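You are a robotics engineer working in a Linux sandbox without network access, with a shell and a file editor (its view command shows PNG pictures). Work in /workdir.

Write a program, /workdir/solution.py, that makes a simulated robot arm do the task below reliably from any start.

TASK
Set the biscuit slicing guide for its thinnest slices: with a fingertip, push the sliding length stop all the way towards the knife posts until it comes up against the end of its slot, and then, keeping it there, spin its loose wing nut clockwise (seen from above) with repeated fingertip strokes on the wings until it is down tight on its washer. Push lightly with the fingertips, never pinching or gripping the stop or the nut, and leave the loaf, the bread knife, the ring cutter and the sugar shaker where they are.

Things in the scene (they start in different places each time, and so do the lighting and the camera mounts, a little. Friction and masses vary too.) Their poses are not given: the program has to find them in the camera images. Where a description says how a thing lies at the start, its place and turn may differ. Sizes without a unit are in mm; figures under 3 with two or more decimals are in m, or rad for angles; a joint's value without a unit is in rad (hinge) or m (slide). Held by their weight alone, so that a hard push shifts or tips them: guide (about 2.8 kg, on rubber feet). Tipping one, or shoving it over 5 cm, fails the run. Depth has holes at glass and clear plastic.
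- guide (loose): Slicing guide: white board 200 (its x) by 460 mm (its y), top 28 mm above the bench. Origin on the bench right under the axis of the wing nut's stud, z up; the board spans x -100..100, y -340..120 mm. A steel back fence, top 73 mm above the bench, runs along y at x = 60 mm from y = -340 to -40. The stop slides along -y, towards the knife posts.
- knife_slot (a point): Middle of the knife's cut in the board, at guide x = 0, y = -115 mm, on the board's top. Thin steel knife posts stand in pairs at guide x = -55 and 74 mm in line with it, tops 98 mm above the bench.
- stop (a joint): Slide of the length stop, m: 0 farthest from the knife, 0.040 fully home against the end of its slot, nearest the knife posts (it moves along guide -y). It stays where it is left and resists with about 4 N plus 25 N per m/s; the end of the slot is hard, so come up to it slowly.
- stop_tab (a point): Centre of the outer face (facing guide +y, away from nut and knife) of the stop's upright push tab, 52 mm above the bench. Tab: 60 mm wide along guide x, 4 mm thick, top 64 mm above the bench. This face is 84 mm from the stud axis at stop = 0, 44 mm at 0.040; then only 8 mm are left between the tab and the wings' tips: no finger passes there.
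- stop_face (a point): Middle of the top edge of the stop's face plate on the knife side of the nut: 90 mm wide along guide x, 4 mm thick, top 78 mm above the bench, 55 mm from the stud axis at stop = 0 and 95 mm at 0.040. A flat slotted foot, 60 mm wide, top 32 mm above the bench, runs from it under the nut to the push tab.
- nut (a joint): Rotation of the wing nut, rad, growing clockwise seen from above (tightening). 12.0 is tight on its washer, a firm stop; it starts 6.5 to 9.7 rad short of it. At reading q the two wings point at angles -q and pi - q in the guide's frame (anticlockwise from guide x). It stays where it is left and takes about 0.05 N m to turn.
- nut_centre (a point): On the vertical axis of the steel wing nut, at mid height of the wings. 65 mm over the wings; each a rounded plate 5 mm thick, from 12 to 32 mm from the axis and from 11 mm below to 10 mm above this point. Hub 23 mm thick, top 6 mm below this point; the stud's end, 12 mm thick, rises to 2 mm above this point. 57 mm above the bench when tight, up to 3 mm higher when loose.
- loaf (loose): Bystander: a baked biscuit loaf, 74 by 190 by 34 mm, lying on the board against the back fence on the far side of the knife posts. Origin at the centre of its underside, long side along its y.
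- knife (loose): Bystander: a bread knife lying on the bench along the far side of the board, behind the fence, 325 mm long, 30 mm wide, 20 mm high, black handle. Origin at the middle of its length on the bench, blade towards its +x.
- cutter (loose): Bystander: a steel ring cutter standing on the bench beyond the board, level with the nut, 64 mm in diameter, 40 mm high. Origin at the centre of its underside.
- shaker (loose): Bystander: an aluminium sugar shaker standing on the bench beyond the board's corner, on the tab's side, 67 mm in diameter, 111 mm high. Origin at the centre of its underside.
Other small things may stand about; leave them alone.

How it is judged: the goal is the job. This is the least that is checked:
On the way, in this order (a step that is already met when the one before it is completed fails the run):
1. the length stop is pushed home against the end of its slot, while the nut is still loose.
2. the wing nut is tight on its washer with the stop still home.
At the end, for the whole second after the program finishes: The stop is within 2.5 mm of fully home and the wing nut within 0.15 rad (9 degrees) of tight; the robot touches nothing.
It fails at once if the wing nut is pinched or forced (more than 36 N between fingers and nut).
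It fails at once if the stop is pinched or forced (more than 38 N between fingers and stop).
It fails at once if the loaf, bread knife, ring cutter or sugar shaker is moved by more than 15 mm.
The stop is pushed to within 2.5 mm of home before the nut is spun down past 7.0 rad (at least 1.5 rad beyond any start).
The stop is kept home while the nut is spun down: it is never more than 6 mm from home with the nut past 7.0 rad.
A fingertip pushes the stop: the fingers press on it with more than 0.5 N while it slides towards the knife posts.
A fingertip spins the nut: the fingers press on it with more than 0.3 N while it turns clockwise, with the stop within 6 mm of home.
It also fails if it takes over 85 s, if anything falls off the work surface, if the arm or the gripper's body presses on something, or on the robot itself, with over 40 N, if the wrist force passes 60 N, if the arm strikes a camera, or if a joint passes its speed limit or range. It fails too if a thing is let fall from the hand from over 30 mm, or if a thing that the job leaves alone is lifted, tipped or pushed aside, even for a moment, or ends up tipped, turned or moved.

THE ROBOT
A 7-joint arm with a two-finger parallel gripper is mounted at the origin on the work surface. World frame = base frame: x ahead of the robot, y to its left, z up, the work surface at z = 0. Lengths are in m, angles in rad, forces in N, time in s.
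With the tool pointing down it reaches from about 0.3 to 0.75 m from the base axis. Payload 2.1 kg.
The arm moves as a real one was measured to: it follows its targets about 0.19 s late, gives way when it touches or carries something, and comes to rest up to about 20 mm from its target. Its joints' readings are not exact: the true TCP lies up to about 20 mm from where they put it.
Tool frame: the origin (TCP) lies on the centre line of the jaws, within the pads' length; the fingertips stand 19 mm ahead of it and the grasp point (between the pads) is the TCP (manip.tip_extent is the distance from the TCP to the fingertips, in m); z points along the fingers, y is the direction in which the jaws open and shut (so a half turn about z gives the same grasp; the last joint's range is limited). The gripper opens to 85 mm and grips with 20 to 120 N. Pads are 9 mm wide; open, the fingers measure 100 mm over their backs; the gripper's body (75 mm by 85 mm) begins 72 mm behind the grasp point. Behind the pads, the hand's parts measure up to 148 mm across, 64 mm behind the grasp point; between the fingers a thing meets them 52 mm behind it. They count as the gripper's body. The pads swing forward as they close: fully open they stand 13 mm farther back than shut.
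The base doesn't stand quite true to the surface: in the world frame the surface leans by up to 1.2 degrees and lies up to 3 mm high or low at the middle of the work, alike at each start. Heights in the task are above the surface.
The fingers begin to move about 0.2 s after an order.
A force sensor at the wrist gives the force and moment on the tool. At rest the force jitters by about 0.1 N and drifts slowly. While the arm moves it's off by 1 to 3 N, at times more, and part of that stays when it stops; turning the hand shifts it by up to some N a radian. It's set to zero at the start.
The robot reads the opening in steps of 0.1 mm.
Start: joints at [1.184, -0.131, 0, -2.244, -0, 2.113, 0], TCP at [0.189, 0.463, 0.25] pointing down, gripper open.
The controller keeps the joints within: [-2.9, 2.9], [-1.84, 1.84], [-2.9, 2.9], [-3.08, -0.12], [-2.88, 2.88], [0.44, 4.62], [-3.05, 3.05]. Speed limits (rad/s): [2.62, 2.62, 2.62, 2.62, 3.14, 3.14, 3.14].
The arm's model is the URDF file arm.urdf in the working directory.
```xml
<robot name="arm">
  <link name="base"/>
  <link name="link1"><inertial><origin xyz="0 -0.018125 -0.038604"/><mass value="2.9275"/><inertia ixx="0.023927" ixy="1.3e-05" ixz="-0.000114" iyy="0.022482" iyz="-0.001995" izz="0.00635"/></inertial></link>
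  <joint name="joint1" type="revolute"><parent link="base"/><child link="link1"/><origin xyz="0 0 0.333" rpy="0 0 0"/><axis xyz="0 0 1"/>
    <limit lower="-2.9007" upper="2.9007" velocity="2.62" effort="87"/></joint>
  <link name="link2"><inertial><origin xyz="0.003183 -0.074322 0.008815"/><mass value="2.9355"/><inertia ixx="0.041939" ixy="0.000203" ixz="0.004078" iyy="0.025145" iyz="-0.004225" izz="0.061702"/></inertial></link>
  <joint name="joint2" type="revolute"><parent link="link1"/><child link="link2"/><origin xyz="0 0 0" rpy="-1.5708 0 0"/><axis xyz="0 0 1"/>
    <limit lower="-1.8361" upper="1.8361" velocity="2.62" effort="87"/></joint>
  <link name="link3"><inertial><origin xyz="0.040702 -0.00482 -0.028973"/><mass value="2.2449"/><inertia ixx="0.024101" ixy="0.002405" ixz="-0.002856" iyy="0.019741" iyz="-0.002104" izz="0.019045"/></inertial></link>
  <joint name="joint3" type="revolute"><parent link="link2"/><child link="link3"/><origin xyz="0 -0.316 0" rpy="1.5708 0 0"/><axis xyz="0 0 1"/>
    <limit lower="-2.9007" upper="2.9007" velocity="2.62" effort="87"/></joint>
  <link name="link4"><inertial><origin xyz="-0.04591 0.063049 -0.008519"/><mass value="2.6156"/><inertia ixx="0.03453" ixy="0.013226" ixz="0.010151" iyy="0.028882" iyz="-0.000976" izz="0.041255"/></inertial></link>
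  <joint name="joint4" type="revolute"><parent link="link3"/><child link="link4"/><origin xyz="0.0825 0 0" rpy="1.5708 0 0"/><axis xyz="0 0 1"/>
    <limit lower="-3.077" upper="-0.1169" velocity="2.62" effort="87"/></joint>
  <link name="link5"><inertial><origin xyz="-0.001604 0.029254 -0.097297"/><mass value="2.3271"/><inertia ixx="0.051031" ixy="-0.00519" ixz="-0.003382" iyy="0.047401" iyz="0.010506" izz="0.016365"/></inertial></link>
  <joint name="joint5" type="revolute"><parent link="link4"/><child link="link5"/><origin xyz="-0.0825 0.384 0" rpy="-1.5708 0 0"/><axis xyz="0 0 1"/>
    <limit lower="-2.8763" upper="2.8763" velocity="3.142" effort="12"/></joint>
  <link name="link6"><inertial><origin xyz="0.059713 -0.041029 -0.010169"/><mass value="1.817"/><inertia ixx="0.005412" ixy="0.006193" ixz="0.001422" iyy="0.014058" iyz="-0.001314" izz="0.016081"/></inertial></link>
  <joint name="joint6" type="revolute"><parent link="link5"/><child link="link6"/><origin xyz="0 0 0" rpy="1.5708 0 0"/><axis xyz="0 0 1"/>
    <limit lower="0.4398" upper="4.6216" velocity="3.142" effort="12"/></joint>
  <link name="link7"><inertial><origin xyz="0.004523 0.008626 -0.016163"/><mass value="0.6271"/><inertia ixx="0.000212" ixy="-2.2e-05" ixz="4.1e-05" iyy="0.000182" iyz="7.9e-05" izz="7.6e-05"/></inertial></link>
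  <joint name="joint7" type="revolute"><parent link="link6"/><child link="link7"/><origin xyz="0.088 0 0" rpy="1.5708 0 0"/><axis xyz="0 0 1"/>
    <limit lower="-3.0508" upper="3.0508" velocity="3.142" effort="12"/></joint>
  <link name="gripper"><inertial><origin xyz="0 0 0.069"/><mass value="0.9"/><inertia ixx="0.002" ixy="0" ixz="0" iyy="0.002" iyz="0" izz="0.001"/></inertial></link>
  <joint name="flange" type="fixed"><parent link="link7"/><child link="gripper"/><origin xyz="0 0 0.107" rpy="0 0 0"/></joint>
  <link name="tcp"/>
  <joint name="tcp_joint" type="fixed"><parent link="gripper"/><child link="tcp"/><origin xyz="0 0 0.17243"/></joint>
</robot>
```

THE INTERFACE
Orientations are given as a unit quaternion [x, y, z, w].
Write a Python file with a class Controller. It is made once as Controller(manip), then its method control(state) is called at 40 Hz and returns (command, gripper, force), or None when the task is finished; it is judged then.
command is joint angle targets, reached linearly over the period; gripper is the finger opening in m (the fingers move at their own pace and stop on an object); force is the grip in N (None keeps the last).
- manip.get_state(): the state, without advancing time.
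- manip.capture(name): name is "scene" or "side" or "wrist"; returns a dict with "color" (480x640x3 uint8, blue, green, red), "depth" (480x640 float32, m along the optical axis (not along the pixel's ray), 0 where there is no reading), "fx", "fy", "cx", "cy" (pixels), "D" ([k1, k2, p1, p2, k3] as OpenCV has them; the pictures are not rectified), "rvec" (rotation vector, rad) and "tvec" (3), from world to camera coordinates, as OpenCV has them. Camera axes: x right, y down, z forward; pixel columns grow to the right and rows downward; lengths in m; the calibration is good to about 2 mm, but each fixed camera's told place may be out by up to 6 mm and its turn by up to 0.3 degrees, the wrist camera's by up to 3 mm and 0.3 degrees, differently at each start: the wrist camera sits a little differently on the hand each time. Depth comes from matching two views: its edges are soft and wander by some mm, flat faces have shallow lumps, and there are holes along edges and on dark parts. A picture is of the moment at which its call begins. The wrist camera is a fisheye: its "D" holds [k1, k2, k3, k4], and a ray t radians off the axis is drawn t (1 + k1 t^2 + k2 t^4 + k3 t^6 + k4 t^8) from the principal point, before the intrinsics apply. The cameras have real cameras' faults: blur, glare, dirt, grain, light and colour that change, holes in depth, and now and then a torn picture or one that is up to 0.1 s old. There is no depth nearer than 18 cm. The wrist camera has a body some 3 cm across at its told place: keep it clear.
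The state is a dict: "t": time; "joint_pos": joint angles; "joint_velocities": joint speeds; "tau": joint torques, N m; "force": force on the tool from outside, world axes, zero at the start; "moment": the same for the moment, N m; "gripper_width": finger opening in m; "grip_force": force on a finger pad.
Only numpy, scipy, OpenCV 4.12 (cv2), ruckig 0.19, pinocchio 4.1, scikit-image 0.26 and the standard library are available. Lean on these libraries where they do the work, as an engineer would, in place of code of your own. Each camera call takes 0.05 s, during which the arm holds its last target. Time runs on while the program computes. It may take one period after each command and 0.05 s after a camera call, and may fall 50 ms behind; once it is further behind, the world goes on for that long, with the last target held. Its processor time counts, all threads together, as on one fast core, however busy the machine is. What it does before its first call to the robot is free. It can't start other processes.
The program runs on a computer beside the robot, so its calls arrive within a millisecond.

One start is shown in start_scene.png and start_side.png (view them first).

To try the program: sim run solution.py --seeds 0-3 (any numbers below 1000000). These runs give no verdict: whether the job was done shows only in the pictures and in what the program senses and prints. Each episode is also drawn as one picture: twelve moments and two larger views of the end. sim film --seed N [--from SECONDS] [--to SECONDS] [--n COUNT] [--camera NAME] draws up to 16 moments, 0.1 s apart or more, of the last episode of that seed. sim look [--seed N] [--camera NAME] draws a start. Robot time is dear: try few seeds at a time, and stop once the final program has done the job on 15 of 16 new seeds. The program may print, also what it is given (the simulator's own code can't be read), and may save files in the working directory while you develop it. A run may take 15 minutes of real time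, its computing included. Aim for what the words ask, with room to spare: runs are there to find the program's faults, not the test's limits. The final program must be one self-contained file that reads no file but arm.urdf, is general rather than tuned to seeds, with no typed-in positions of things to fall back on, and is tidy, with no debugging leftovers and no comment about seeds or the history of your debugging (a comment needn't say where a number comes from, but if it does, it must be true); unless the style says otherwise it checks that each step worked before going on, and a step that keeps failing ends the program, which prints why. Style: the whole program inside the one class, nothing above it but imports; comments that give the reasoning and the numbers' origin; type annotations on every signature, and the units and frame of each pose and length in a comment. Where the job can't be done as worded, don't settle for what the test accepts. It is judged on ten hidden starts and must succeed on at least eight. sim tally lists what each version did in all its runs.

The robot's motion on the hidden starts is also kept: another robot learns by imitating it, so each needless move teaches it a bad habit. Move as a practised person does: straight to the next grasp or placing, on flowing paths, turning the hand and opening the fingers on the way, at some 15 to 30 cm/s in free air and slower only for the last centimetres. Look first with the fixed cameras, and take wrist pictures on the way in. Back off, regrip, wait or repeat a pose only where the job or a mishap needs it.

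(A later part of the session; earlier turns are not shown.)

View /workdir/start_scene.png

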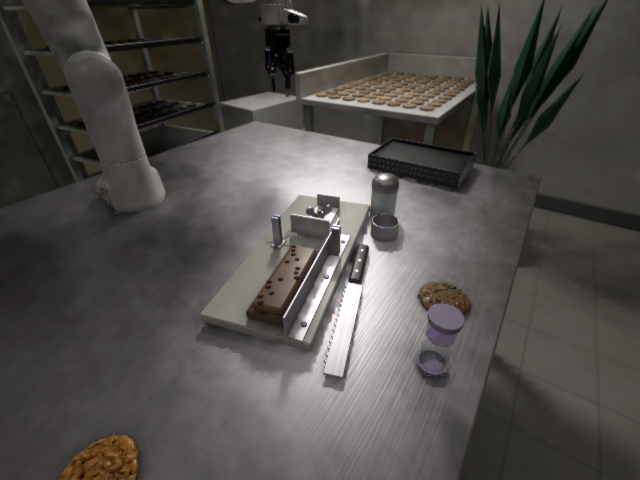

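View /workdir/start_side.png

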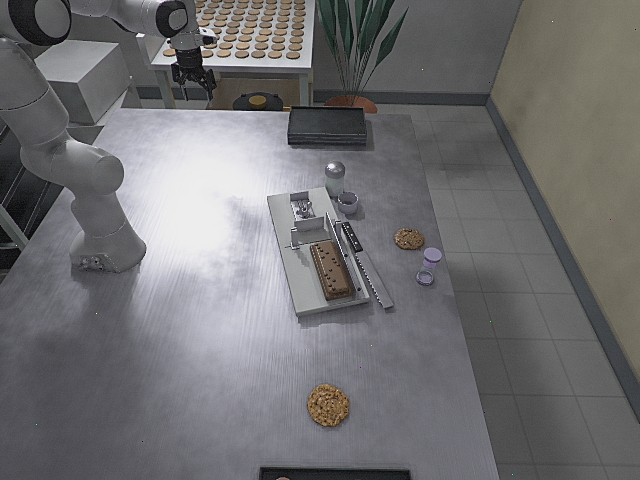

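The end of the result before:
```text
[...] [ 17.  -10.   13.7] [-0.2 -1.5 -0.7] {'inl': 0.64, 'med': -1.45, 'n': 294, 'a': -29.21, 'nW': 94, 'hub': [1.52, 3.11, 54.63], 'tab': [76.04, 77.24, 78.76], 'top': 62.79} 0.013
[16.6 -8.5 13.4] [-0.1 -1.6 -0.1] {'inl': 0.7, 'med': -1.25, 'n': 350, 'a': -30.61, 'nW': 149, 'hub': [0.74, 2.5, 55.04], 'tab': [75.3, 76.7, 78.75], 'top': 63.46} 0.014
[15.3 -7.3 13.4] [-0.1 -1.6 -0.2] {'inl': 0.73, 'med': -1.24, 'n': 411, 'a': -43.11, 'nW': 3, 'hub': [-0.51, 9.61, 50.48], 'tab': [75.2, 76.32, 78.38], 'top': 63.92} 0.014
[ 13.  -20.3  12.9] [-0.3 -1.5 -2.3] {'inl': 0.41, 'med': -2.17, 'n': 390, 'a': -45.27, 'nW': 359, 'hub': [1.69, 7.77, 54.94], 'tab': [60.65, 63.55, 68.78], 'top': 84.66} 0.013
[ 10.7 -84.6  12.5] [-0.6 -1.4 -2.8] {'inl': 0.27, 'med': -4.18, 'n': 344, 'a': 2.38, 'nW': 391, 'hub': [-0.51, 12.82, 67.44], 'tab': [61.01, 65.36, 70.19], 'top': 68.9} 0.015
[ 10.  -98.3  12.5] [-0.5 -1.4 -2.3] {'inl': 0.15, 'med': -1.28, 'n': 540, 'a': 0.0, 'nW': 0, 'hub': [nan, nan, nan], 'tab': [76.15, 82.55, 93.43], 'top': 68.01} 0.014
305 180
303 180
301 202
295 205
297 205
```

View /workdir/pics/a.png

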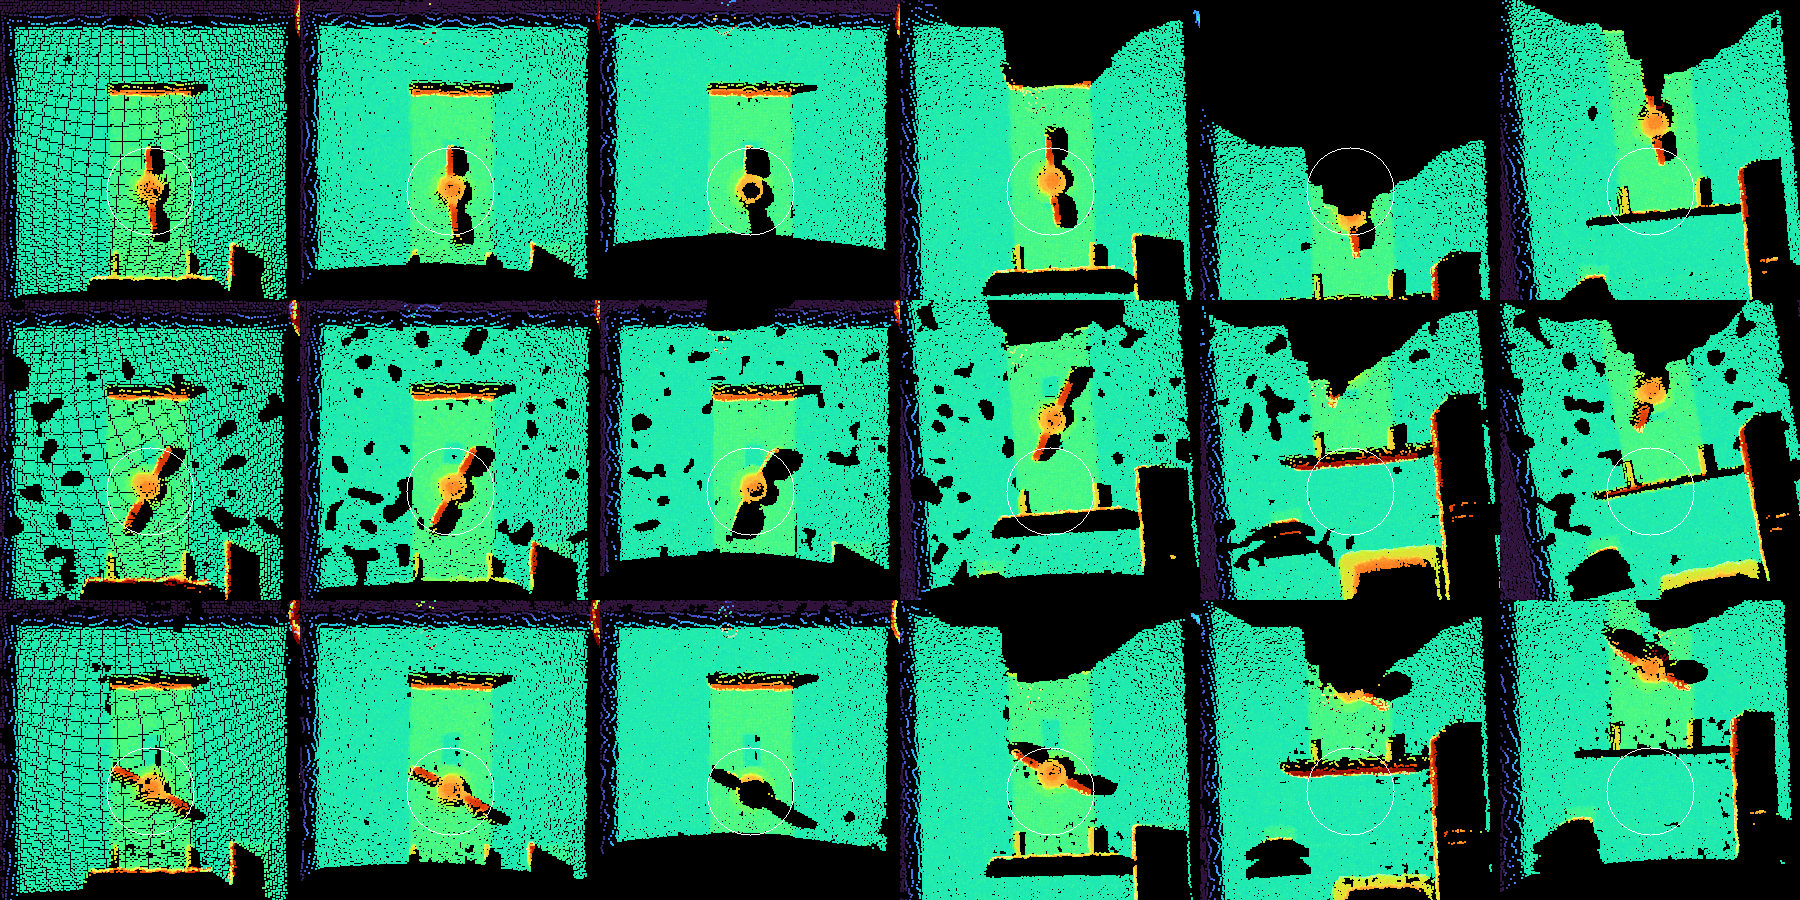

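```bash
cd /workdir; cat > solution.py <<'E'
from collections import deque
from collections.abc import Callable, Generator, Iterator
from typing import Any, NamedTuple

import cv2
import numpy as np
import pinocchio as pin
from scipy.ndimage import gaussian_filter1d
from scipy.optimize import least_squares


class Controller:
    """Pushes the guide's length stop home, then strokes its wing nut tight.

    The fingers stay shut and serve as one fingertip, so nothing can be pinched. The fixed
    cameras find the guide, wrist pictures on the way in find the nut, and both hard stops
    are found by feel. The job is a generator that yields one joint command per period.

    Units are m, rad, s and N. "World" is the base frame as the joint readings give it. "Guide"
    is the task's guide frame: origin on the bench under the stud, knife towards -y, z up.
    Angles round the stud are anticlockwise from guide x, so tightening makes them smaller.
    """

    class Failure(Exception):
        """A step that keeps failing; the message says why."""

    class Sighting(NamedTuple):
        """What the wrist camera shows."""

        origin: np.ndarray  # the guide's origin, m, world
        wing: float  # angle of either wing, rad, guide
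        tab: float  # y of the tab's outer face, m, guide

    # From the task's description (m or rad, guide frame).
    BOARD_TOP = 0.028
    TAB_OUT, TAB_HOME = 0.084, 0.044  # y of the tab's outer face at the ends of its travel
    HUB_RADIUS, WING_REACH, WING_HALF = 0.0115, 0.0325, 0.0025
    TIGHT = 3 * np.pi - 12.0  # angle of the wing on the knife side at reading 12.0 (-148 deg)
    LEAST_TURN = 6.5  # the nut starts at least this far from tight
    # Half sizes of the shut fingertips (m): 9 mm pads along tool x, (100 - 85) mm along tool y.
    TIP_HALF_X, TIP_HALF_Y = 0.0045, 0.0075

    # Tool axes in the guide frame: fingers down, tool x along guide y. That puts the camera,
    # which rides on the tool's -x side, over the nut while the fingertip is behind the tab.
    HAND = np.array([[0.0, 1.0, 0.0], [1.0, 0.0, 0.0], [0.0, 0.0, -1.0]])
    # Places of the fingertip (m, guide frame).
    VIEW = np.array([0.0, 0.075, 0.130])  # nut and tab in view, and beyond the 18 cm depth limit
    DROP_Y = TAB_OUT + TIP_HALF_X + 0.012  # 12 mm clear of the tab wherever it stands
    PUSH_Z = 0.048  # 16 mm of the finger on the tab, 20 mm above the board
    STROKE_Z = 0.056  # mid height of the wings, just above the hub
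    HOP_Z = 0.083  # 13 mm above the wings of the loose nut
    STROKE_RADIUS = 0.023  # middle of a wing; leaves 12 mm to the tab and 8 mm to the stud
    # A stroke leaves its wing here, so the next one starts on the +x side and sweeps the knife
    # side, away from the tab. Three such strokes cover the 6.5 to 9.7 rad.
    STROKE_END = np.radians(-200.0)
    RUN_UP = np.radians(25.0)  # the fingertip comes down this far (10 mm) behind the wing

    # Speeds (m/s) and acceleration (m/s^2). At the creep a hard stop loads up by some 20 N/s.
    TRAVEL, NEAR, SWEEP, SLIDE, CREEP = 0.28, 0.15, 0.06, 0.04, 0.015
    ACCELERATION = 0.6
    # Forces (N) that mean "up against something": well above the stop's 4 N and the nut's
    # 0.05 N m / 23 mm = 2.2 N plus the sensor's error, and far below the 36 N allowed.
    STOP_FIRM, NUT_FIRM, BUMP = 10.0, 8.0, 7.0
    GRIP = 20.0  # the least the gripper offers

    # The arm's servo, fitted to its logged joint torques: springs and dampers on the joints
    # (N m/rad, N m s/rad) and on the TCP (N/m and N m/rad, N s/m and N m s/rad), dry joint
    # friction (N m) and an uncarried weight (N).
    JOINT_K = np.array([40.0, 30.0, 50.0, 25.0, 35.0, 25.0, 10.0])
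    JOINT_D = np.array([4.0, 6.0, 5.0, 5.0, 3.0, 2.0, 1.0])
    TCP_K = np.array([400.0, 400.0, 400.0, 15.0, 15.0, 15.0])
    TCP_D = np.array([37.0, 37.0, 37.0, 2.0, 2.0, 2.0])
    FRICTION = np.array([0.8, 1.1, 0.7, 0.93, 0.7, 0.75, 0.44])
    SAG = 2.2
    PERIOD, LAG = 0.025, 0.1  # s; the lag is what is left once the damping is fed forward
    GAIN_P, GAIN_I = 400.0, 2000.0  # on the fingertip's error: N/m and N/(m s)

    def __init__(self, manip: Any) -> None:
        self.manip = manip
        self.model = pin.buildModelFromUrdf("arm.urdf")
        self.data = self.model.createData()
        self.tcp = self.model.getFrameId("tcp")
        self.tip_extent: float = manip.tip_extent
        self.rays: dict[str, np.ndarray] = {}
        self.sightings: list[Controller.Sighting] = []
        self.state: dict[str, Any] = manip.get_state()

        self.axes = np.eye(3)  # the guide's axes, world
        self.origin = np.zeros(3)  # the guide's origin (m, world) that paths hang from ...
        self.origin_seen = np.zeros(3)  # ... gliding to where it was last seen
        self.aim = np.zeros(3)  # the fingertip's point on its path, m, guide
        self.speed = 0.0  # speed along the path, m/s
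        self.turn = np.zeros(3)  # rotation vector (rad, world) from the working pose to the hand

        self.q_aim = np.array(self.state["joint_pos"])  # joints that put the fingertip there
        self.q_rate = np.zeros(7)
        self.step = self.PERIOD  # time since the last command, s
        self.trail: deque[np.ndarray] = deque(maxlen=12)  # recent [time, aim in the world]
        self.trim = np.zeros(3)  # integral of the fingertip's error as a force, N, world
        self.forces: deque[np.ndarray] = deque(maxlen=12)  # recent readings, N, world
        self.tare = np.zeros(3)  # the reading out of contact, N, world
        self.job = self._job()

    def control(self, state: dict[str, Any]) -> tuple[np.ndarray, float, float] | None:
        # Camera calls make some periods longer; paths keep to the clock.
        self.step = float(np.clip(state["t"] - self.state["t"], self.PERIOD, 4 * self.PERIOD))
        self.state = state
        self.forces.append(np.array(state["force"]))
        try:
            return next(self.job), 0.0, self.GRIP
        except StopIteration:
            return None
        except self.Failure as why:
            print(f"Giving up: {why}")
            return None

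    # ------------------------------------------------------------------ the job

    def _job(self) -> Iterator[np.ndarray]:
        self._find_guide()
        seen = yield from self._approach()

        for _ in range(3):
            if (yield from self._push_stop()):
                break
            seen = yield from self._rise_and_look()
            if abs(seen.tab - self.TAB_HOME) < 0.002:
                break
        else:
            raise self.Failure("the stop does not go home")

        # The wings show the turn to go only up to half turns. Take the least that is possible
        # (0.2 rad allowed for the picture); if it is more, the nut just keeps turning.
        least = self.LEAST_TURN - 0.2
        to_go = least + (seen.wing - self.TIGHT - least) % np.pi
        for _ in range(4):
            to_go, firm = yield from self._spin_nut(to_go)
            seen = yield from self._rise_and_look()
            if abs(seen.tab - self.TAB_HOME) > 0.004:
                raise self.Failure(f"the stop is {1e3 * (seen.tab - self.TAB_HOME):.0f} mm from home")
            to_go += self._wrap(seen.wing - self.TIGHT - to_go)
            if firm and abs(to_go) < 0.12:
                print("The stop is home and the nut is tight.")
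                return
            if to_go < -0.3:
                to_go += np.pi
        raise self.Failure("the nut does not come tight")

    def _approach(self) -> Generator[np.ndarray, None, Sighting]:
        """Swings over to the tab in one curve, taking wrist pictures on the way down."""
        start, hand = self._tip_pose(self.q_aim)
        self.aim = self.axes.T @ (start - self.origin)
        whole_turn = pin.log3(hand @ (self.axes @ self.HAND).T)
        # A cubic Bezier curve that keeps its height, far above the 111 mm shaker, until it is
        # over the board, and then comes down heading for the place behind the tab.
        end = self.VIEW + [0.0, 0.010, 0.0]
        corners = [self.aim, end + [0.0, -0.02, 0.11], end + [0.0, -0.02, 0.08], end]
        u = np.linspace(0.0, 1.0, 60)[:, None]
        curve = sum(w * u**i * (1 - u) ** (3 - i) * corners[i] for i, w in enumerate((1, 3, 3, 1)))
        whole_way = np.linalg.norm(self.aim - end)
        knots = [(p, self.TRAVEL if np.linalg.norm(p - end) > 0.09 else self.NEAR) for p in curve[1:]]

        self.turn = whole_turn
        for command in self._follow(knots, end_speed=self.NEAR):
            yield command
            left = np.linalg.norm(self.aim - end)
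            share = np.clip((left - 0.1) / (whole_way - 0.1), 0.0, 1.0)
            self.turn = whole_turn * share**2 * (3 - 2 * share)
            if left < 0.065 and len(self.sightings) < 5:
                self._take_picture()
        return (yield from self._confirm())

    def _push_stop(self) -> Generator[np.ndarray, None, bool]:
        """Comes down behind the tab and slides it until it is firm. True if that is at home."""
        home = self.TAB_HOME + self.TIP_HALF_X
        knots = [
            ((0.0, self.DROP_Y, self.HOP_Z), self.NEAR),
            ((0.0, self.DROP_Y, self.PUSH_Z), 0.1),
            ((0.0, home + 0.004, self.PUSH_Z), self.SLIDE),
            ((0.0, home - 0.020, self.PUSH_Z), self.CREEP),  # the soft arm stays behind its aim
        ]
        trim = self.trim
        firm = False
        for command in self._follow(knots):
            yield command
            if self.aim[2] > self.HOP_Z:
                self._zero_force()
            if self.aim[1] > self.TAB_OUT + self.TIP_HALF_X:
                trim = self.trim
            force = self._force()
            firm = force[1] > self.STOP_FIRM
            if firm or max(abs(force[0]), force[2]) > self.BUMP:
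                break
        self._relax(trim)
        # Pictures place the fingertip to about 2 mm; firm any farther off is not the slot's end.
        return firm and abs(self.aim[1] - home) < 0.004

    def _spin_nut(self, to_go: float) -> Generator[np.ndarray, None, tuple[float, bool]]:
        """Strokes the wings until something is firm or a stroke goes amiss.

        Takes and returns the turn (rad) reckoned to be left, and says if a wing ended firm.
        """
        for _ in range(5):
            # Of the two wings, take the one that gives a stroke of 60 to 240 degrees.
            shortest = np.radians(60.0)
            wing = self.STROKE_END + shortest + (self.TIGHT + to_go - self.STROKE_END - shortest) % np.pi
            may_tighten = wing - to_go > self.STROKE_END
            reached, outcome = yield from self._stroke(wing, wing - to_go if may_tighten else None)
            to_go -= wing - reached
            if outcome != "swept":
                return to_go, outcome == "firm"
            if may_tighten:
                to_go += np.pi
        return to_go, False

    def _stroke(self, wing: float, tight: float | None) -> Generator[np.ndarray, None, tuple[float, str]]:
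        """Hops behind the wing at angle `wing` and sweeps it clockwise (rad, guide).

        Creeps round the angle `tight`, if given. Returns the wing's new angle and the outcome:
        "swept" to the end, "firm" against the wing, or "amiss".
        """
        first = wing + self._lead(wing) + self.RUN_UP
        last = self.STROKE_END + self._lead(self.STROKE_END)
        knots = self._lift() + [(self._round_stud(first, self.HOP_Z), self.NEAR)]
        knots.append((self._round_stud(first, self.STROKE_Z), 0.1))
        for angle in np.linspace(first, last, 60)[1:]:
            # From 6 mm before the tight angle until the arm would be loaded well past NUT_FIRM.
            creep = tight is not None and -0.7 < angle - tight - self._lead(tight) < 0.25
            knots.append((self._round_stud(angle, self.STROKE_Z), self.CREEP if creep else self.SWEEP))

        trim = self.trim
        finger = first  # the fingertip's measured angle round the stud, rad
        hopped = False
        pushes: list[float] = []
        outcome = "swept"
        for command in self._follow(knots):
            yield command
            tip = self._tip()
            if self.aim[2] > self.HOP_Z - 0.005:
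                hopped, trim = True, self.trim
            if not hopped:
                continue
            if tip[2] > self.HOP_Z - 0.008:
                self._zero_force()
                continue
            force = self._force()
            finger += self._wrap(np.arctan2(tip[1], tip[0]) - finger)
            push = force[:2] @ [-np.sin(finger), np.cos(finger)]
            if finger < first - self.RUN_UP:
                pushes.append(push)
            if push > self.NUT_FIRM or np.linalg.norm(force) > self.NUT_FIRM + 3.0 or force[2] > self.BUMP:
                outcome = "firm" if force[2] < self.BUMP and push > 0.8 * self.NUT_FIRM else "amiss"
                break
        if outcome != "swept":
            self._relax(trim)
            return min(wing, finger - self._lead(finger - self._lead(finger))), outcome
        self.trim = trim
        # A wing that was carried along pushed back with about 2 N all the way.
        return self.STROKE_END, "swept" if pushes and np.median(pushes) > 0.6 else "amiss"

    def _rise_and_look(self) -> Generator[np.ndarray, None, Sighting]:
        """Withdraws the hand to where it sees the nut and the tab."""
        self.sightings = []
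        yield from self._follow(self._lift() + [(self.VIEW, self.NEAR)])
        return (yield from self._confirm())

    def _lift(self) -> list[tuple[np.ndarray, float]]:
        """Knots that ease 3 mm off whatever is being pushed and rise clear of nut and tab."""
        if self.aim[2] >= self.HOP_Z:
            return []
        x, y = self.aim[:2]
        radius = np.hypot(x, y)
        back = np.array([0.0, 1.0]) if y > self.TAB_HOME - 0.004 else np.array([-y, x]) / radius
        x, y = self.aim[:2] + 0.003 * back
        return [(np.array([x, y, self.aim[2] + 0.002]), self.SWEEP), (np.array([x, y, self.HOP_Z]), self.NEAR)]

    def _round_stud(self, angle: float, z: float) -> np.ndarray:
        """The point (m, guide) of the stroke's circle at this angle (rad) and height (m)."""
        return np.array([self.STROKE_RADIUS * np.cos(angle), self.STROKE_RADIUS * np.sin(angle), z])

    def _lead(self, wing: float) -> float:
        """How far (rad) a wing at this angle is ahead of the middle of the fingertip on it."""
        gap = self.WING_HALF + self.TIP_HALF_Y * abs(np.sin(wing)) + self.TIP_HALF_X * abs(np.cos(wing))
        return float(np.arcsin(gap / self.STROKE_RADIUS))

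    @staticmethod
    def _wrap(angle: float) -> float:
        """The angle (rad) less whole half turns, within a quarter turn of zero."""
        return (angle + np.pi / 2) % np.pi - np.pi / 2

    # ------------------------------------------------------------------ motion and touch

    def _follow(self, knots: list[tuple[Any, float]], end_speed: float = 0.0) -> Iterator[np.ndarray]:
        """Leads the fingertip on through knots: (point in m, guide; top speed to it in m/s)."""
        points = np.array([self.aim] + [point for point, _ in knots])
        marks = np.r_[0.0, np.cumsum(np.linalg.norm(np.diff(points, axis=0), axis=1))]
        along = np.linspace(0.0, marks[-1], int(marks[-1] / 0.0005) + 3)
        path = np.stack([np.interp(along, marks, axis) for axis in points.T], axis=1)
        limit = np.array([speed for _, speed in knots])[np.searchsorted(marks[1:-1], along)]
        # Corners are rounded over 4 mm (8 samples); odd padding leaves the ends where they are.
        padded = np.pad(path, ((32, 32), (0, 0)), mode="reflect", reflect_type="odd")
        path = gaussian_filter1d(padded, 8.0, axis=0)[32:-32]
        steps = np.linalg.norm(np.diff(path, axis=0), axis=1) + 1e-9
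        along = np.r_[0.0, np.cumsum(steps)]
        bend = np.gradient(np.gradient(path, along, axis=0), along, axis=0)
        # Squared speed: limited in bends, and by speeding up and slowing down along the path.
        square = np.minimum(limit**2, self.ACCELERATION / (np.linalg.norm(bend, axis=1) + 1e-6))
        square[0], square[-1] = self.speed**2, end_speed**2
        ramp = 2 * self.ACCELERATION * along
        square = np.minimum.accumulate(square - ramp) + ramp
        square = np.minimum.accumulate((square + ramp)[::-1])[::-1] - ramp
        speed = np.sqrt(np.maximum(square, 0.0))
        times = np.r_[0.0, np.cumsum(2 * steps / (speed[1:] + speed[:-1]))]

        clock = 0.0
        while clock < times[-1]:
            clock += self.step
            self.aim = np.array([np.interp(clock, times, axis) for axis in path.T])
            self.speed = float(np.interp(clock, times, speed))
            yield self._servo()

    def _servo(self) -> np.ndarray:
        """The joint targets that make the soft, sticky arm keep its fingertip on the aim."""
        gap = self.origin_seen - self.origin
        self.origin = self.origin + gap * min(self.step / 0.15, 0.08 * self.step / (np.linalg.norm(gap) + 1e-9))
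        goal = self.origin + self.axes @ self.aim
        q_aim = self._solve(goal, pin.exp3(self.turn) @ self.axes @ self.HAND)
        rate = (q_aim - self.q_aim) / self.step
        acceleration = np.clip((rate - self.q_rate) / self.step, -2.0, 2.0)
        self.q_aim, self.q_rate = q_aim, rate

        self.trail.append(np.r_[self.state["t"], goal])
        trail = np.array(self.trail).T
        due = np.array([np.interp(self.state["t"] - self.LAG, trail[0], axis) for axis in trail[1:]])
        error = due - self._tip_pose(self.state["joint_pos"])[0]
        self.trim = np.clip(self.trim + self.GAIN_I * self.step * error, -10.0, 10.0)
        force = self.GAIN_P * error + self.trim + [0.0, 0.0, self.SAG]

        # The servo makes torque by stretching its springs, so the torque wanted for damping,
        # inertia, friction and the correction is asked for as an offset of the targets.
        jacobian = self._jacobian(q_aim)
        stiffness = np.diag(self.JOINT_K) + jacobian.T * self.TCP_K @ jacobian
        damping = np.diag(self.JOINT_D) + jacobian.T * self.TCP_D @ jacobian
        inertia = pin.crba(self.model, self.data, q_aim)
        torque = damping @ rate + inertia @ acceleration + self.FRICTION * np.tanh(rate / 0.015)
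        torque += jacobian[:3].T @ force
        command = q_aim + np.linalg.solve(stiffness, torque)
        return np.clip(command, self.model.lowerPositionLimit + 0.05, self.model.upperPositionLimit - 0.05)

    def _solve(self, tip: np.ndarray, hand: np.ndarray) -> np.ndarray:
        """Joints near the last ones for this fingertip place (m) and tool axes, both world."""
        q = self.q_aim.copy()
        moving = [0, 1, 3, 4, 5, 6]  # six are enough; the third stays put, which keeps the elbow up
        for _ in range(3):
            place, axes = self._tip_pose(q)
            error = np.r_[tip - place - self.tip_extent * (hand - axes)[:, 2], pin.log3(hand @ axes.T)]
            q[moving] += np.linalg.solve(self._jacobian(q)[:, moving], error)
        return q

    def _jacobian(self, q: np.ndarray) -> np.ndarray:
        """The TCP's Jacobian, world axes."""
        return pin.computeFrameJacobian(self.model, self.data, q, self.tcp, pin.LOCAL_WORLD_ALIGNED)

    def _tip_pose(self, q: np.ndarray) -> tuple[np.ndarray, np.ndarray]:
        """The fingertip's place (m) and the tool's axes, both world."""
        pin.framesForwardKinematics(self.model, self.data, np.asarray(q))
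        pose = self.data.oMf[self.tcp]
        return pose.translation + self.tip_extent * pose.rotation[:, 2], pose.rotation.copy()

    def _tip(self) -> np.ndarray:
        """Where the fingertip is now (m, guide)."""
        return self.axes.T @ (self._tip_pose(self.state["joint_pos"])[0] - self.origin)

    def _zero_force(self) -> None:
        """Takes the last 0.3 s as free of contact: the sensor's zero wanders as the arm moves."""
        self.tare = np.median(self.forces, axis=0)

    def _force(self) -> np.ndarray:
        """Force on the fingertip (N, guide); a median of three readings drops single jolts."""
        return self.axes.T @ (np.median(list(self.forces)[-3:], axis=0) - self.tare)

    def _relax(self, trim: np.ndarray) -> None:
        """Stops pressing: aims at where the fingertip is, with the trim (N, world) of free air."""
        self.aim, self.speed, self.trim = self._tip(), 0.0, trim
        self.q_aim = self._solve(self.origin + self.axes @ self.aim, self.axes @ self.HAND)
        self.q_rate = np.zeros(7)
        self.trail.clear()

    # ------------------------------------------------------------------ fixed cameras

    def _find_guide(self) -> None:
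        """Sets the guide's pose, to about 5 mm and a degree, from the two fixed cameras."""
        cell = 0.005  # m
        corner, shape = np.array([0.05, -0.7]), (280, 200)  # a map (world) of all within reach
        for _ in range(3):
            pictures = {name: self.manip.capture(name) for name in ("scene", "side")}
            counts = np.zeros((3, *shape), np.float32)  # points at bench level, board level, higher
            planes = []
            for name, picture in pictures.items():
                points = self._cloud(name, picture)
                index = np.floor((points[:, :2] - corner) / cell).astype(int)[:, ::-1]
                keep = np.all((index >= 0) & (index < shape), axis=1) & (abs(points[:, 2] - 0.03) < 0.08)
                points, index = points[keep], index[keep]
                planes.append(self._fit_plane(points[::5], (0.02, 0.01, 0.006, 0.005)))
                height = points[:, 2] - points[:, :2] @ planes[-1][:2] - planes[-1][2]
                # Half way between the bench, the board (28 mm) and the loaf on it (62 mm).
                np.add.at(counts, (np.digitize(height, (0.014, 0.045)), *index.T), 1)
            counts = np.stack([cv2.GaussianBlur(layer, (0, 0), 0.7) for layer in counts])
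            shares = counts / (counts.sum(axis=0) + 0.05)
            best = max(self._match_board(shares, cell, yaw) for yaw in np.radians(np.arange(-180, 180, 8)))
            score, x, y, yaw = max(self._match_board(shares, cell, best[3] + d) for d in np.radians(np.arange(-5, 6)))
            if score > 0.5:
                break
        else:
            raise self.Failure("the fixed cameras do not show the guide")
        plane = np.mean(planes, axis=0)
        place = corner + [x, y]
        self.axes = self._tilt(plane) @ pin.exp3(np.array([0.0, 0.0, yaw]))
        self.origin = self.origin_seen = np.r_[place, place @ plane[:2] + plane[2]]

    @staticmethod
    def _match_board(shares: np.ndarray, cell: float, yaw: float) -> tuple[float, float, float, float]:
        """Best score (1 is perfect) and stud x, y (m, from the map's corner) at this yaw (rad)."""
        half = int(0.28 / cell)  # holds the board's half diagonal and a rim
        dy, dx = np.mgrid[-half : half + 1, -half : half + 1] * cell
        cos, sin = np.cos(yaw), np.sin(yaw)
        x, y = cos * dx + sin * dy, cos * dy - sin * dx - 0.11  # guide frame, about the board's middle
        outside = np.maximum(abs(x) - 0.1, abs(y + 0.11) - 0.23)
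        # A raised board in a 25 mm rim of bench; the loaf, on a bare board, tells its ends apart.
        board = np.clip(-2 * outside / cell, -1, 1) * (outside < 0.025)
        loaf = 0.5 * ((x > -0.014) & (x < 0.06) & (y > -0.31) & (y < -0.125))
        loaf -= 0.25 * ((outside < 0) & ((x < -0.065) | (y > 0)))
        bench, low, high = shares
        scores = cv2.matchTemplate(low + high - bench, board.astype(np.float32), cv2.TM_CCORR)
        scores += cv2.matchTemplate(high - low, loaf.astype(np.float32), cv2.TM_CCORR)
        _, score, _, (column, row) = cv2.minMaxLoc(scores)
        return (
            score / (abs(board).sum() + abs(loaf).sum()),
            (column + half + 0.5) * cell - 0.11 * sin,
            (row + half + 0.5) * cell + 0.11 * cos,
            yaw,
        )

    # ------------------------------------------------------------------ wrist camera

    def _confirm(self) -> Generator[np.ndarray, None, Sighting]:
        """Returns what most pictures agree on; holds still for more only if there are too few."""
        for _ in range(20):
            if (seen := self._agreed()) is not None:
                return seen
            self.speed = 0.0
            for _ in range(2):
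                yield self._servo()
            self._take_picture()
        raise self.Failure("the wrist camera does not show the nut and the tab")

    def _agreed(self) -> Sighting | None:
        """The mean of the recent sightings near their median, if at least two are.

        This drops torn and stale pictures, which disagree with the rest.
        """
        recent = self.sightings[-5:]
        if len(recent) < 2:
            return None
        rows = np.array([[*s.origin, s.wing, s.tab] for s in recent])
        mean_wing = np.angle(np.exp(2j * rows[:, 3]).sum()) / 2
        rows[:, 3] = mean_wing + self._wrap(rows[:, 3] - mean_wing)
        near = np.all(abs(rows - np.median(rows, axis=0)) < [0.002, 0.002, 0.002, 0.06, 0.0015], axis=1)
        if near.sum() < max(2, len(rows) / 2):
            return None
        mean = rows[near].mean(axis=0)
        return self.Sighting(mean[:3], mean[3], mean[4])

    def _take_picture(self) -> None:
        """Adds a wrist picture to the sightings and steers by them once they agree."""
        tip, hand = self._tip_pose(self.state["joint_pos"])
        picture = self.manip.capture("wrist")
        if (sighting := self._read_picture(picture, tip, hand)) is not None:
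            self.sightings.append(sighting)
        if (seen := self._agreed()) is not None:
            self.origin_seen = seen.origin

    def _read_picture(self, picture: dict[str, Any], tip: np.ndarray, hand: np.ndarray) -> Sighting | None:
        """Finds nut and tab in a picture taken with this fingertip place (m) and tool axes (world)."""
        # The last row is the fingertip as the camera sees it; it is carried along with the rest.
        points = np.vstack([self._cloud("wrist", picture), self._see_fingertip(picture, tip, hand)])
        points = (points - self.origin_seen) @ self.axes
        # The joint readings' error shifts the view by up to 25 mm and tilts it by a degree or
        # two. So: level on the board's middle, find the nut, level on the strips beside the foot.
        for inner, outer, tolerances in ((0.0, 0.07, (0.01, 0.006)), (0.036, 0.092, (0.004, 0.002, 0.0015))):
            x, y = abs(points[:, 0]), points[:, 1]
            board = points[(x >= inner) & (x < outer) & (y > -0.03) & (y < 0.1)]
            if len(board) < 300:
                return None
            plane = self._fit_plane(board, tolerances)
            points = (points - [0.0, 0.0, plane[2] - self.BOARD_TOP]) @ self._tilt(plane)
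            nut = self._fit_nut(points, wing) if inner else self._match_nut(points)
            if nut is None:
                return None
            points[:, :2] -= nut[:2]
            wing = nut[2]

        x, y, z = points[:-1].T
        top = y[(abs(x) < 0.025) & (y > 0.037) & (y < 0.092) & (z > 0.057) & (z < 0.07)]
        if len(top) < 15:
            return None
        # The camera sees the 4 mm top edge and the inner face under it; the outer face bounds them.
        tab = float(np.percentile(top, 90)) + 0.0005
        # The picture tells where the fingertip is on the guide. Going back along the fixed
        # cameras' axes keeps the hand's own tilt error out of the moves that follow.
        return self.Sighting(tip - self.axes @ points[-1], float(wing), tab)

    def _nut_distance(self, xy: np.ndarray, wing: float) -> np.ndarray:
        """Signed distance (m) from the nut's outline of points (m, about the stud, guide axes)."""
        along, across = xy @ [np.cos(wing), np.sin(wing)], xy @ [-np.sin(wing), np.cos(wing)]
        wings = np.maximum(abs(along) - self.WING_REACH, abs(across) - self.WING_HALF)
        return np.minimum(wings, np.hypot(along, across) - self.HUB_RADIUS)

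    def _match_nut(self, points: np.ndarray) -> np.ndarray | None:
        """Rough x, y (m) and wing angle (rad) of the nut, within 40 mm of the points' origin."""
        cell, half = 0.002, 19  # m; cells from the template's middle to its edge
        edges = (np.arange(-2 * half - 1, 2 * half + 3) - 0.5) * cell
        high = points[:, 2] > 0.046  # the wings' lower edge; foot and washer are well below
        above, below = (np.histogram2d(*points[k, :2].T, bins=(edges, edges))[0] > 0 for k in (high, ~high))
        view = above.astype(np.float32) - below
        grid = np.moveaxis(np.mgrid[-half : half + 1, -half : half + 1], 0, -1) * cell
        matches = []
        for wing in np.radians(np.arange(0, 180, 10)):
            distance = self._nut_distance(grid, wing)
            template = (distance < 0.0005) - 0.5 * ((distance > 0.002) & (distance < 0.006))
            _, score, _, (j, i) = cv2.minMaxLoc(cv2.matchTemplate(view, template.astype(np.float32), cv2.TM_CCORR))
            matches.append((score / abs(template).sum(), (i - half - 1) * cell, (j - half - 1) * cell, wing))
        best = max(matches)
        return np.array(best[1:]) if best[0] > 0.3 else None

    def _fit_nut(self, points: np.ndarray, wing: float) -> np.ndarray | None:
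        """Refines x, y (m) and angle (rad): high points fall inside the outline, low ones outside."""
        points = points[self._nut_distance(points[:, :2], wing) < 0.005]
        points = points[(points[:, 2] > 0.049) | (points[:, 2] < 0.04)]
        side = np.where(points[:, 2] > 0.046, 1.0, -1.0)
        on_wings = (side > 0) & (np.hypot(points[:, 0], points[:, 1]) > 0.015)
        if on_wings.sum() < 25:
            return None
        # The 1 mm margin centres the outline in the band that the depth's soft edges leave empty.
        misfit: Callable[[np.ndarray], np.ndarray] = lambda pose: np.maximum(
            side * self._nut_distance(points[:, :2] - pose[:2], pose[2]) + 0.001, 0.0
        )
        start = [0.0, 0.0, wing]
        return least_squares(misfit, start, loss="soft_l1", f_scale=0.002, x_scale=(1, 1, 40), gtol=1e-12, max_nfev=12).x

    def _see_fingertip(self, picture: dict[str, Any], tip: np.ndarray, hand: np.ndarray) -> np.ndarray:
        """The fingertip (m, world) where the camera has it, which cancels its mount's error.

        The fingers are too near to have depth, and their hole has sharp upper and right edges
        (to the left lies their stereo shadow). These meet at the tip's (-x, -y) corner.
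        """
        rotation = cv2.Rodrigues(picture["rvec"])[0]
        corner = rotation @ (tip - hand[:, :2] @ [self.TIP_HALF_X, self.TIP_HALF_Y]) + picture["tvec"]
        pixel = cv2.fisheye.projectPoints(corner[None, None], np.zeros(3), np.zeros(3), self._lens(picture), picture["D"])
        told = pixel[0].ravel()
        u, v = np.round(told).astype(int)
        reach = 11  # pixels: the mount's 3 mm and 0.3 degrees at the fingertip, and a pixel more
        behind = picture["depth"] > corner[2] + 0.03
        rows = np.flatnonzero(behind[v - reach : v + reach, u - 60 : u - 15].mean(axis=1) > 0.4)
        top = v - reach + rows[-1] + 1 if len(rows) else v
        columns = np.flatnonzero(behind[top + 4 : top + 14, u - reach : u + reach].mean(axis=0) > 0.3)
        right = u - reach + columns[0] - 1 if len(columns) else u
        shift = (np.array([right, top]) - told) * corner[2] / picture["fx"]
        return tip + rotation.T @ np.r_[shift, 0.0]

    # ------------------------------------------------------------------ point clouds

    def _cloud(self, name: str, picture: dict[str, Any]) -> np.ndarray:
        """Every second pixel that has depth, as points (m, world)."""
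        if name not in self.rays:
            pixels = np.moveaxis(np.mgrid[0:480:2, 0:640:2][::-1], 0, -1).reshape(-1, 1, 2).astype(float)
            undistort = cv2.fisheye.undistortPoints if name == "wrist" else cv2.undistortPoints
            flat = undistort(pixels, self._lens(picture), picture["D"]).reshape(-1, 2)
            self.rays[name] = np.c_[flat, np.ones(len(flat))]
        depth = picture["depth"][::2, ::2].ravel()
        points = self.rays[name][depth > 0] * depth[depth > 0, None]
        return (points - picture["tvec"]) @ cv2.Rodrigues(picture["rvec"])[0]

    @staticmethod
    def _lens(picture: dict[str, Any]) -> np.ndarray:
        """The camera matrix (pixels)."""
        return np.array([[picture["fx"], 0.0, picture["cx"]], [0.0, picture["fy"], picture["cy"]], [0.0, 0.0, 1.0]])

    @staticmethod
    def _fit_plane(points: np.ndarray, tolerances: tuple[float, ...]) -> np.ndarray:
        """(a, b, c) of the plane z = a x + b y + c that most points (m) lie within tolerance (m) of."""
        terms = np.c_[points[:, :2], np.ones(len(points))]
        plane = np.array([0.0, 0.0, np.median(points[:, 2])])
        for tolerance in tolerances:
            near = abs(points[:, 2] - terms @ plane) < tolerance
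            plane = np.linalg.lstsq(terms[near], points[near, 2], rcond=None)[0]
        return plane

    @staticmethod
    def _tilt(plane: np.ndarray) -> np.ndarray:
        """The small rotation that takes z to the normal of the plane (a, b, c)."""
        return pin.exp3(np.array([plane[1], -plane[0], 0.0]))
E
cat > dev/offl.py <<'E'
import sys,time,pickle,glob,numpy as np; sys.path.insert(0,'.')
from solution import Controller
np.set_printoptions(precision=1,suppress=True,linewidth=200)
class M:
    tip_extent=.019
    def get_state(s): return s.st
    def capture(s,n): return s.c[n]
for f in sorted(glob.glob('data/ex_*')):
    b,log,pics,cams=pickle.load(open(f,'rb')); m=M(); m.st=log[0][0]; m.c=dict(scene=cams[0],side=cams[1])
    C=Controller(m); t=time.process_time(); C._find_guide(); print(C.origin*1e3,time.process_time()-t)
    for c in pics:
        t=time.process_time(); tip,hand=C._tip_pose(c['st']['joint_pos']); s=C._read_picture(c,tip,hand); t=time.process_time()-t
        print('  ',None if s is None else (C.axes.T@(s.origin-C.origin)*1e3,round(np.degrees(s.wing),1),round(s.tab*1e3,1)),hand.T@(C._see_fingertip(c,tip,hand)-tip)*1e3,'%.3f'%t)
E
OMP_NUM_THREADS=1 python dev/offl.py
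cat > dev/mock.py <<'E'
import sys,time,numpy as np,pinocchio as pin; sys.path.insert(0,'.')
from solution import Controller as C0
np.set_printoptions(precision=1,suppress=True,linewidth=200)
def run(fs=1.,verbose=False,**kw):
    C=type('C',(C0,),kw)
    class M:
        tip_extent=.019
        def get_state(s): return dict(t=0.,joint_pos=np.array([1.184,-.126,0,-2.243,0,2.113,0]),force=np.zeros(3))
    c=C(M()); model=c.model; d=model.createData(); q=c.q_aim.copy(); v=np.zeros(7); t=0; cmds=[(0,q.copy())]
    c.origin=c.origin_seen=np.array([.55,.1,0]); c.axes=pin.exp3(np.array([0,0,.3]))
    c._take_picture=lambda:None; c._agreed=lambda:1
    def job():
        yield from c._approach(); yield from c._follow([((0,.1,.083),.15),((0,.1,.048),.1),((0,.052,.048),.04)])
        for w in(0.5,-.35,-.35): yield from c._stroke(w,None)
    c.job=job(); E=[]; ref=[]
    fr=C0.FRICTION*fs; bias=np.array([.25,1.5,0,-.75,0,-.18,0])
    while True:
        r=c.control(dict(t=t,joint_pos=q.copy(),force=np.zeros(3)))
        if r is None: break
        cmds.append((t+.025,r[0])); ref.append(c.aim.copy()); E.append(c._tip())
        T=np.array([x[0] for x in cmds[-8:]]); Q=np.array([x[1] for x in cmds[-8:]])
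        J=pin.computeFrameJacobian(model,d,q,c.tcp,pin.LOCAL_WORLD_ALIGNED); K=np.diag(C0.JOINT_K)+J.T*C0.TCP_K@J; D=np.diag(C0.JOINT_D)+J.T*C0.TCP_D@J
        Mm=pin.crba(model,d,q)+np.diag([.2]*4+[.1]*3)
        for k in range(10):
            h=.0025; qd=np.array([np.interp(t-.06,T,Q[:,j]) for j in range(7)])
            A=Mm+h*(D+np.diag(fr/np.maximum(abs(v),.002)))
            v=np.linalg.solve(A,Mm@v+h*(K@(qd-q)+bias)); q=q+h*v; t+=h
    ref=np.array(ref);E=np.array(E); e=(E[4:]-ref[:-4])*1e3; lo=ref[:-4,2]<.09
    if verbose:
        for i in range(0,len(e),4): print('%.1f'%(i*.025),ref[i]*1e3,e[i])
    print(fs,kw,'T %.1f'%t,'max free',abs(e[~lo]).max(0),'rms',e[lo].std(0),'max',abs(e[lo]).max(0))
if __name__=='__main__':
  for P,I in((0,1000),(200,1000),(400,1000),(400,2000),(600,2000),(600,3000)):
    for fs in(.75,1,1.3): run(fs,GAIN_P=P,GAIN_I=I)
E
OMP_NUM_THREADS=1 python dev/mock.py
```

```text
[527.5 -12.5  -0.7] 0.12545924999999997
   (array([ 22.4, -14.5,   8.8]), np.float64(91.4), 74.3) [ 2.4 -1.7 -0.6] 0.028
   (array([ 23. , -13.6,   8.7]), np.float64(91.7), 74.0) [ 2.4 -1.7 -0.6] 0.015
   None [ 2.4 -1.7 -0.6] 0.013
   (array([ 22.6, -12.9,   8.7]), np.float64(92.1), 70.9) [ 2.8 -1.7 -0.8] 0.017
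   None [ 2.4 -1.7 -0.6] 0.014
   None [ 2.4 -1.7 -0.6] 0.014
[567.2  53.    7.8] 0.11697187499999995
   (array([18.5,  2.3,  4.7]), np.float64(60.9), 68.0) [ 2.4 -2.1 -0.6] 0.019
   (array([19.3,  2.1,  4.1]), np.float64(62.1), 69.1) [ 2.4 -2.1 -0.6] 0.015
   (array([20.5,  2.9,  3.9]), np.float64(61.3), 68.9) [ 2.4 -2.1 -0.6] 0.017
   None [ 2.4 -2.1 -0.6] 0.015
   None [ 2.4 -2.1 -0.6] 0.008
   None [ 2.4 -2.1 -0.6] 0.014
[621.  218.7   0.8] 0.11176538299999994
   (array([11.2, -6.1, 10.3]), np.float64(150.2), 77.0) [ 1.6  0.9 -0.4] 0.017
   (array([12.7, -6.5, 10.1]), np.float64(150.0), 77.8) [ 1.6  0.9 -0.4] 0.014
   None [ 1.6  0.9 -0.4] 0.008
   None [ 1.6  0.9 -0.4] 0.015
   None [ 2.   0.9 -0.5] 0.007
   None [ 1.6  0.9 -0.4] 0.013
0.75 {'GAIN_P': 0, 'GAIN_I': 1000} T 12.2 max free [3.1 4.5 5.1] rms [1.4 2.  2.3] max [3.3 4.5 6.5]
1 {'GAIN_P': 0, 'GAIN_I': 1000} T 12.2 max free [2.5 3.2 4.4] rms [0.9 1.2 1.4] max [2.2 2.7 4.2]
1.3 {'GAIN_P': 0, 'GAIN_I': 1000} T 12.2 max free [3.6 3.8 3.6] rms [1.  0.9 1.1] max [3.4 2.1 3. ]
0.75 {'GAIN_P': 200, 'GAIN_I': 1000} T 12.2 max free [2.9 4.3 4.5] rms [1.2 1.5 1.9] max [3.  3.7 6.4]
1 {'GAIN_P': 200, 'GAIN_I': 1000} T 12.2 max free [2.2 2.4 4.2] rms [0.8 1.  1.2] max [2.2 2.8 4.5]
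1.3 {'GAIN_P': 200, 'GAIN_I': 1000} T 12.2 max free [3.2 3.6 3.8] rms [0.8 0.9 1. ] max [2.9 2.2 2.9]
0.75 {'GAIN_P': 400, 'GAIN_I': 1000} T 12.2 max free [2.6 4.4 4. ] rms [1.1 1.3 1.6] max [3.  3.2 5.8]
1 {'GAIN_P': 400, 'GAIN_I': 1000} T 12.2 max free [1.9 2.7 3.9] rms [0.7 0.9 1.1] max [2.2 2.9 4.1]
1.3 {'GAIN_P': 400, 'GAIN_I': 1000} T 12.2 max free [2.9 3.4 3.7] rms [0.8 0.9 1. ] max [2.5 2.5 2.8]
0.75 {'GAIN_P': 400, 'GAIN_I': 2000} T 12.2 max free [2.4 4.2 3.2] rms [1.1 1.4 1.7] max [3.2 3.6 5.8]
1 {'GAIN_P': 400, 'GAIN_I': 2000} T 12.2 max free [1.9 2.4 3.5] rms [0.8 1.  1.2] max [2.6 3.1 4.6]
1.3 {'GAIN_P': 400, 'GAIN_I': 2000} T 12.2 max free [3.  3.3 4. ] rms [0.9 1.1 1.2] max [3.  3.1 3.2]
0.75 {'GAIN_P': 600, 'GAIN_I': 2000} T 12.2 max free [2.2 5.2 3.5] rms [1.1 1.7 1.5] max [3.6 4.2 4.2]
1 {'GAIN_P': 600, 'GAIN_I': 2000} T 12.2 max free [1.8 4.2 3.2] rms [0.6 1.2 1.1] max [2.4 3.1 3.4]
1.3 {'GAIN_P': 600, 'GAIN_I': 2000} T 12.2 max free [2.8 3.3 3. ] rms [0.7 1.  1.2] max [1.9 3.6 3.2]
0.75 {'GAIN_P': 600, 'GAIN_I': 3000} T 12.2 max free [2.2 6.2 3.6] rms [ 2.  12.   1.6] max [ 5.4 25.8  4.8]
1 {'GAIN_P': 600, 'GAIN_I': 3000} T 12.2 max free [1.9 5.8 3.2] rms [0.8 4.  1.2] max [2.3 8.5 3.5]
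1.3 {'GAIN_P': 600, 'GAIN_I': 3000} T 12.2 max free [2.9 5.1 2.9] rms [0.9 1.9 1.6] max [2.3 4.8 3.9]
```

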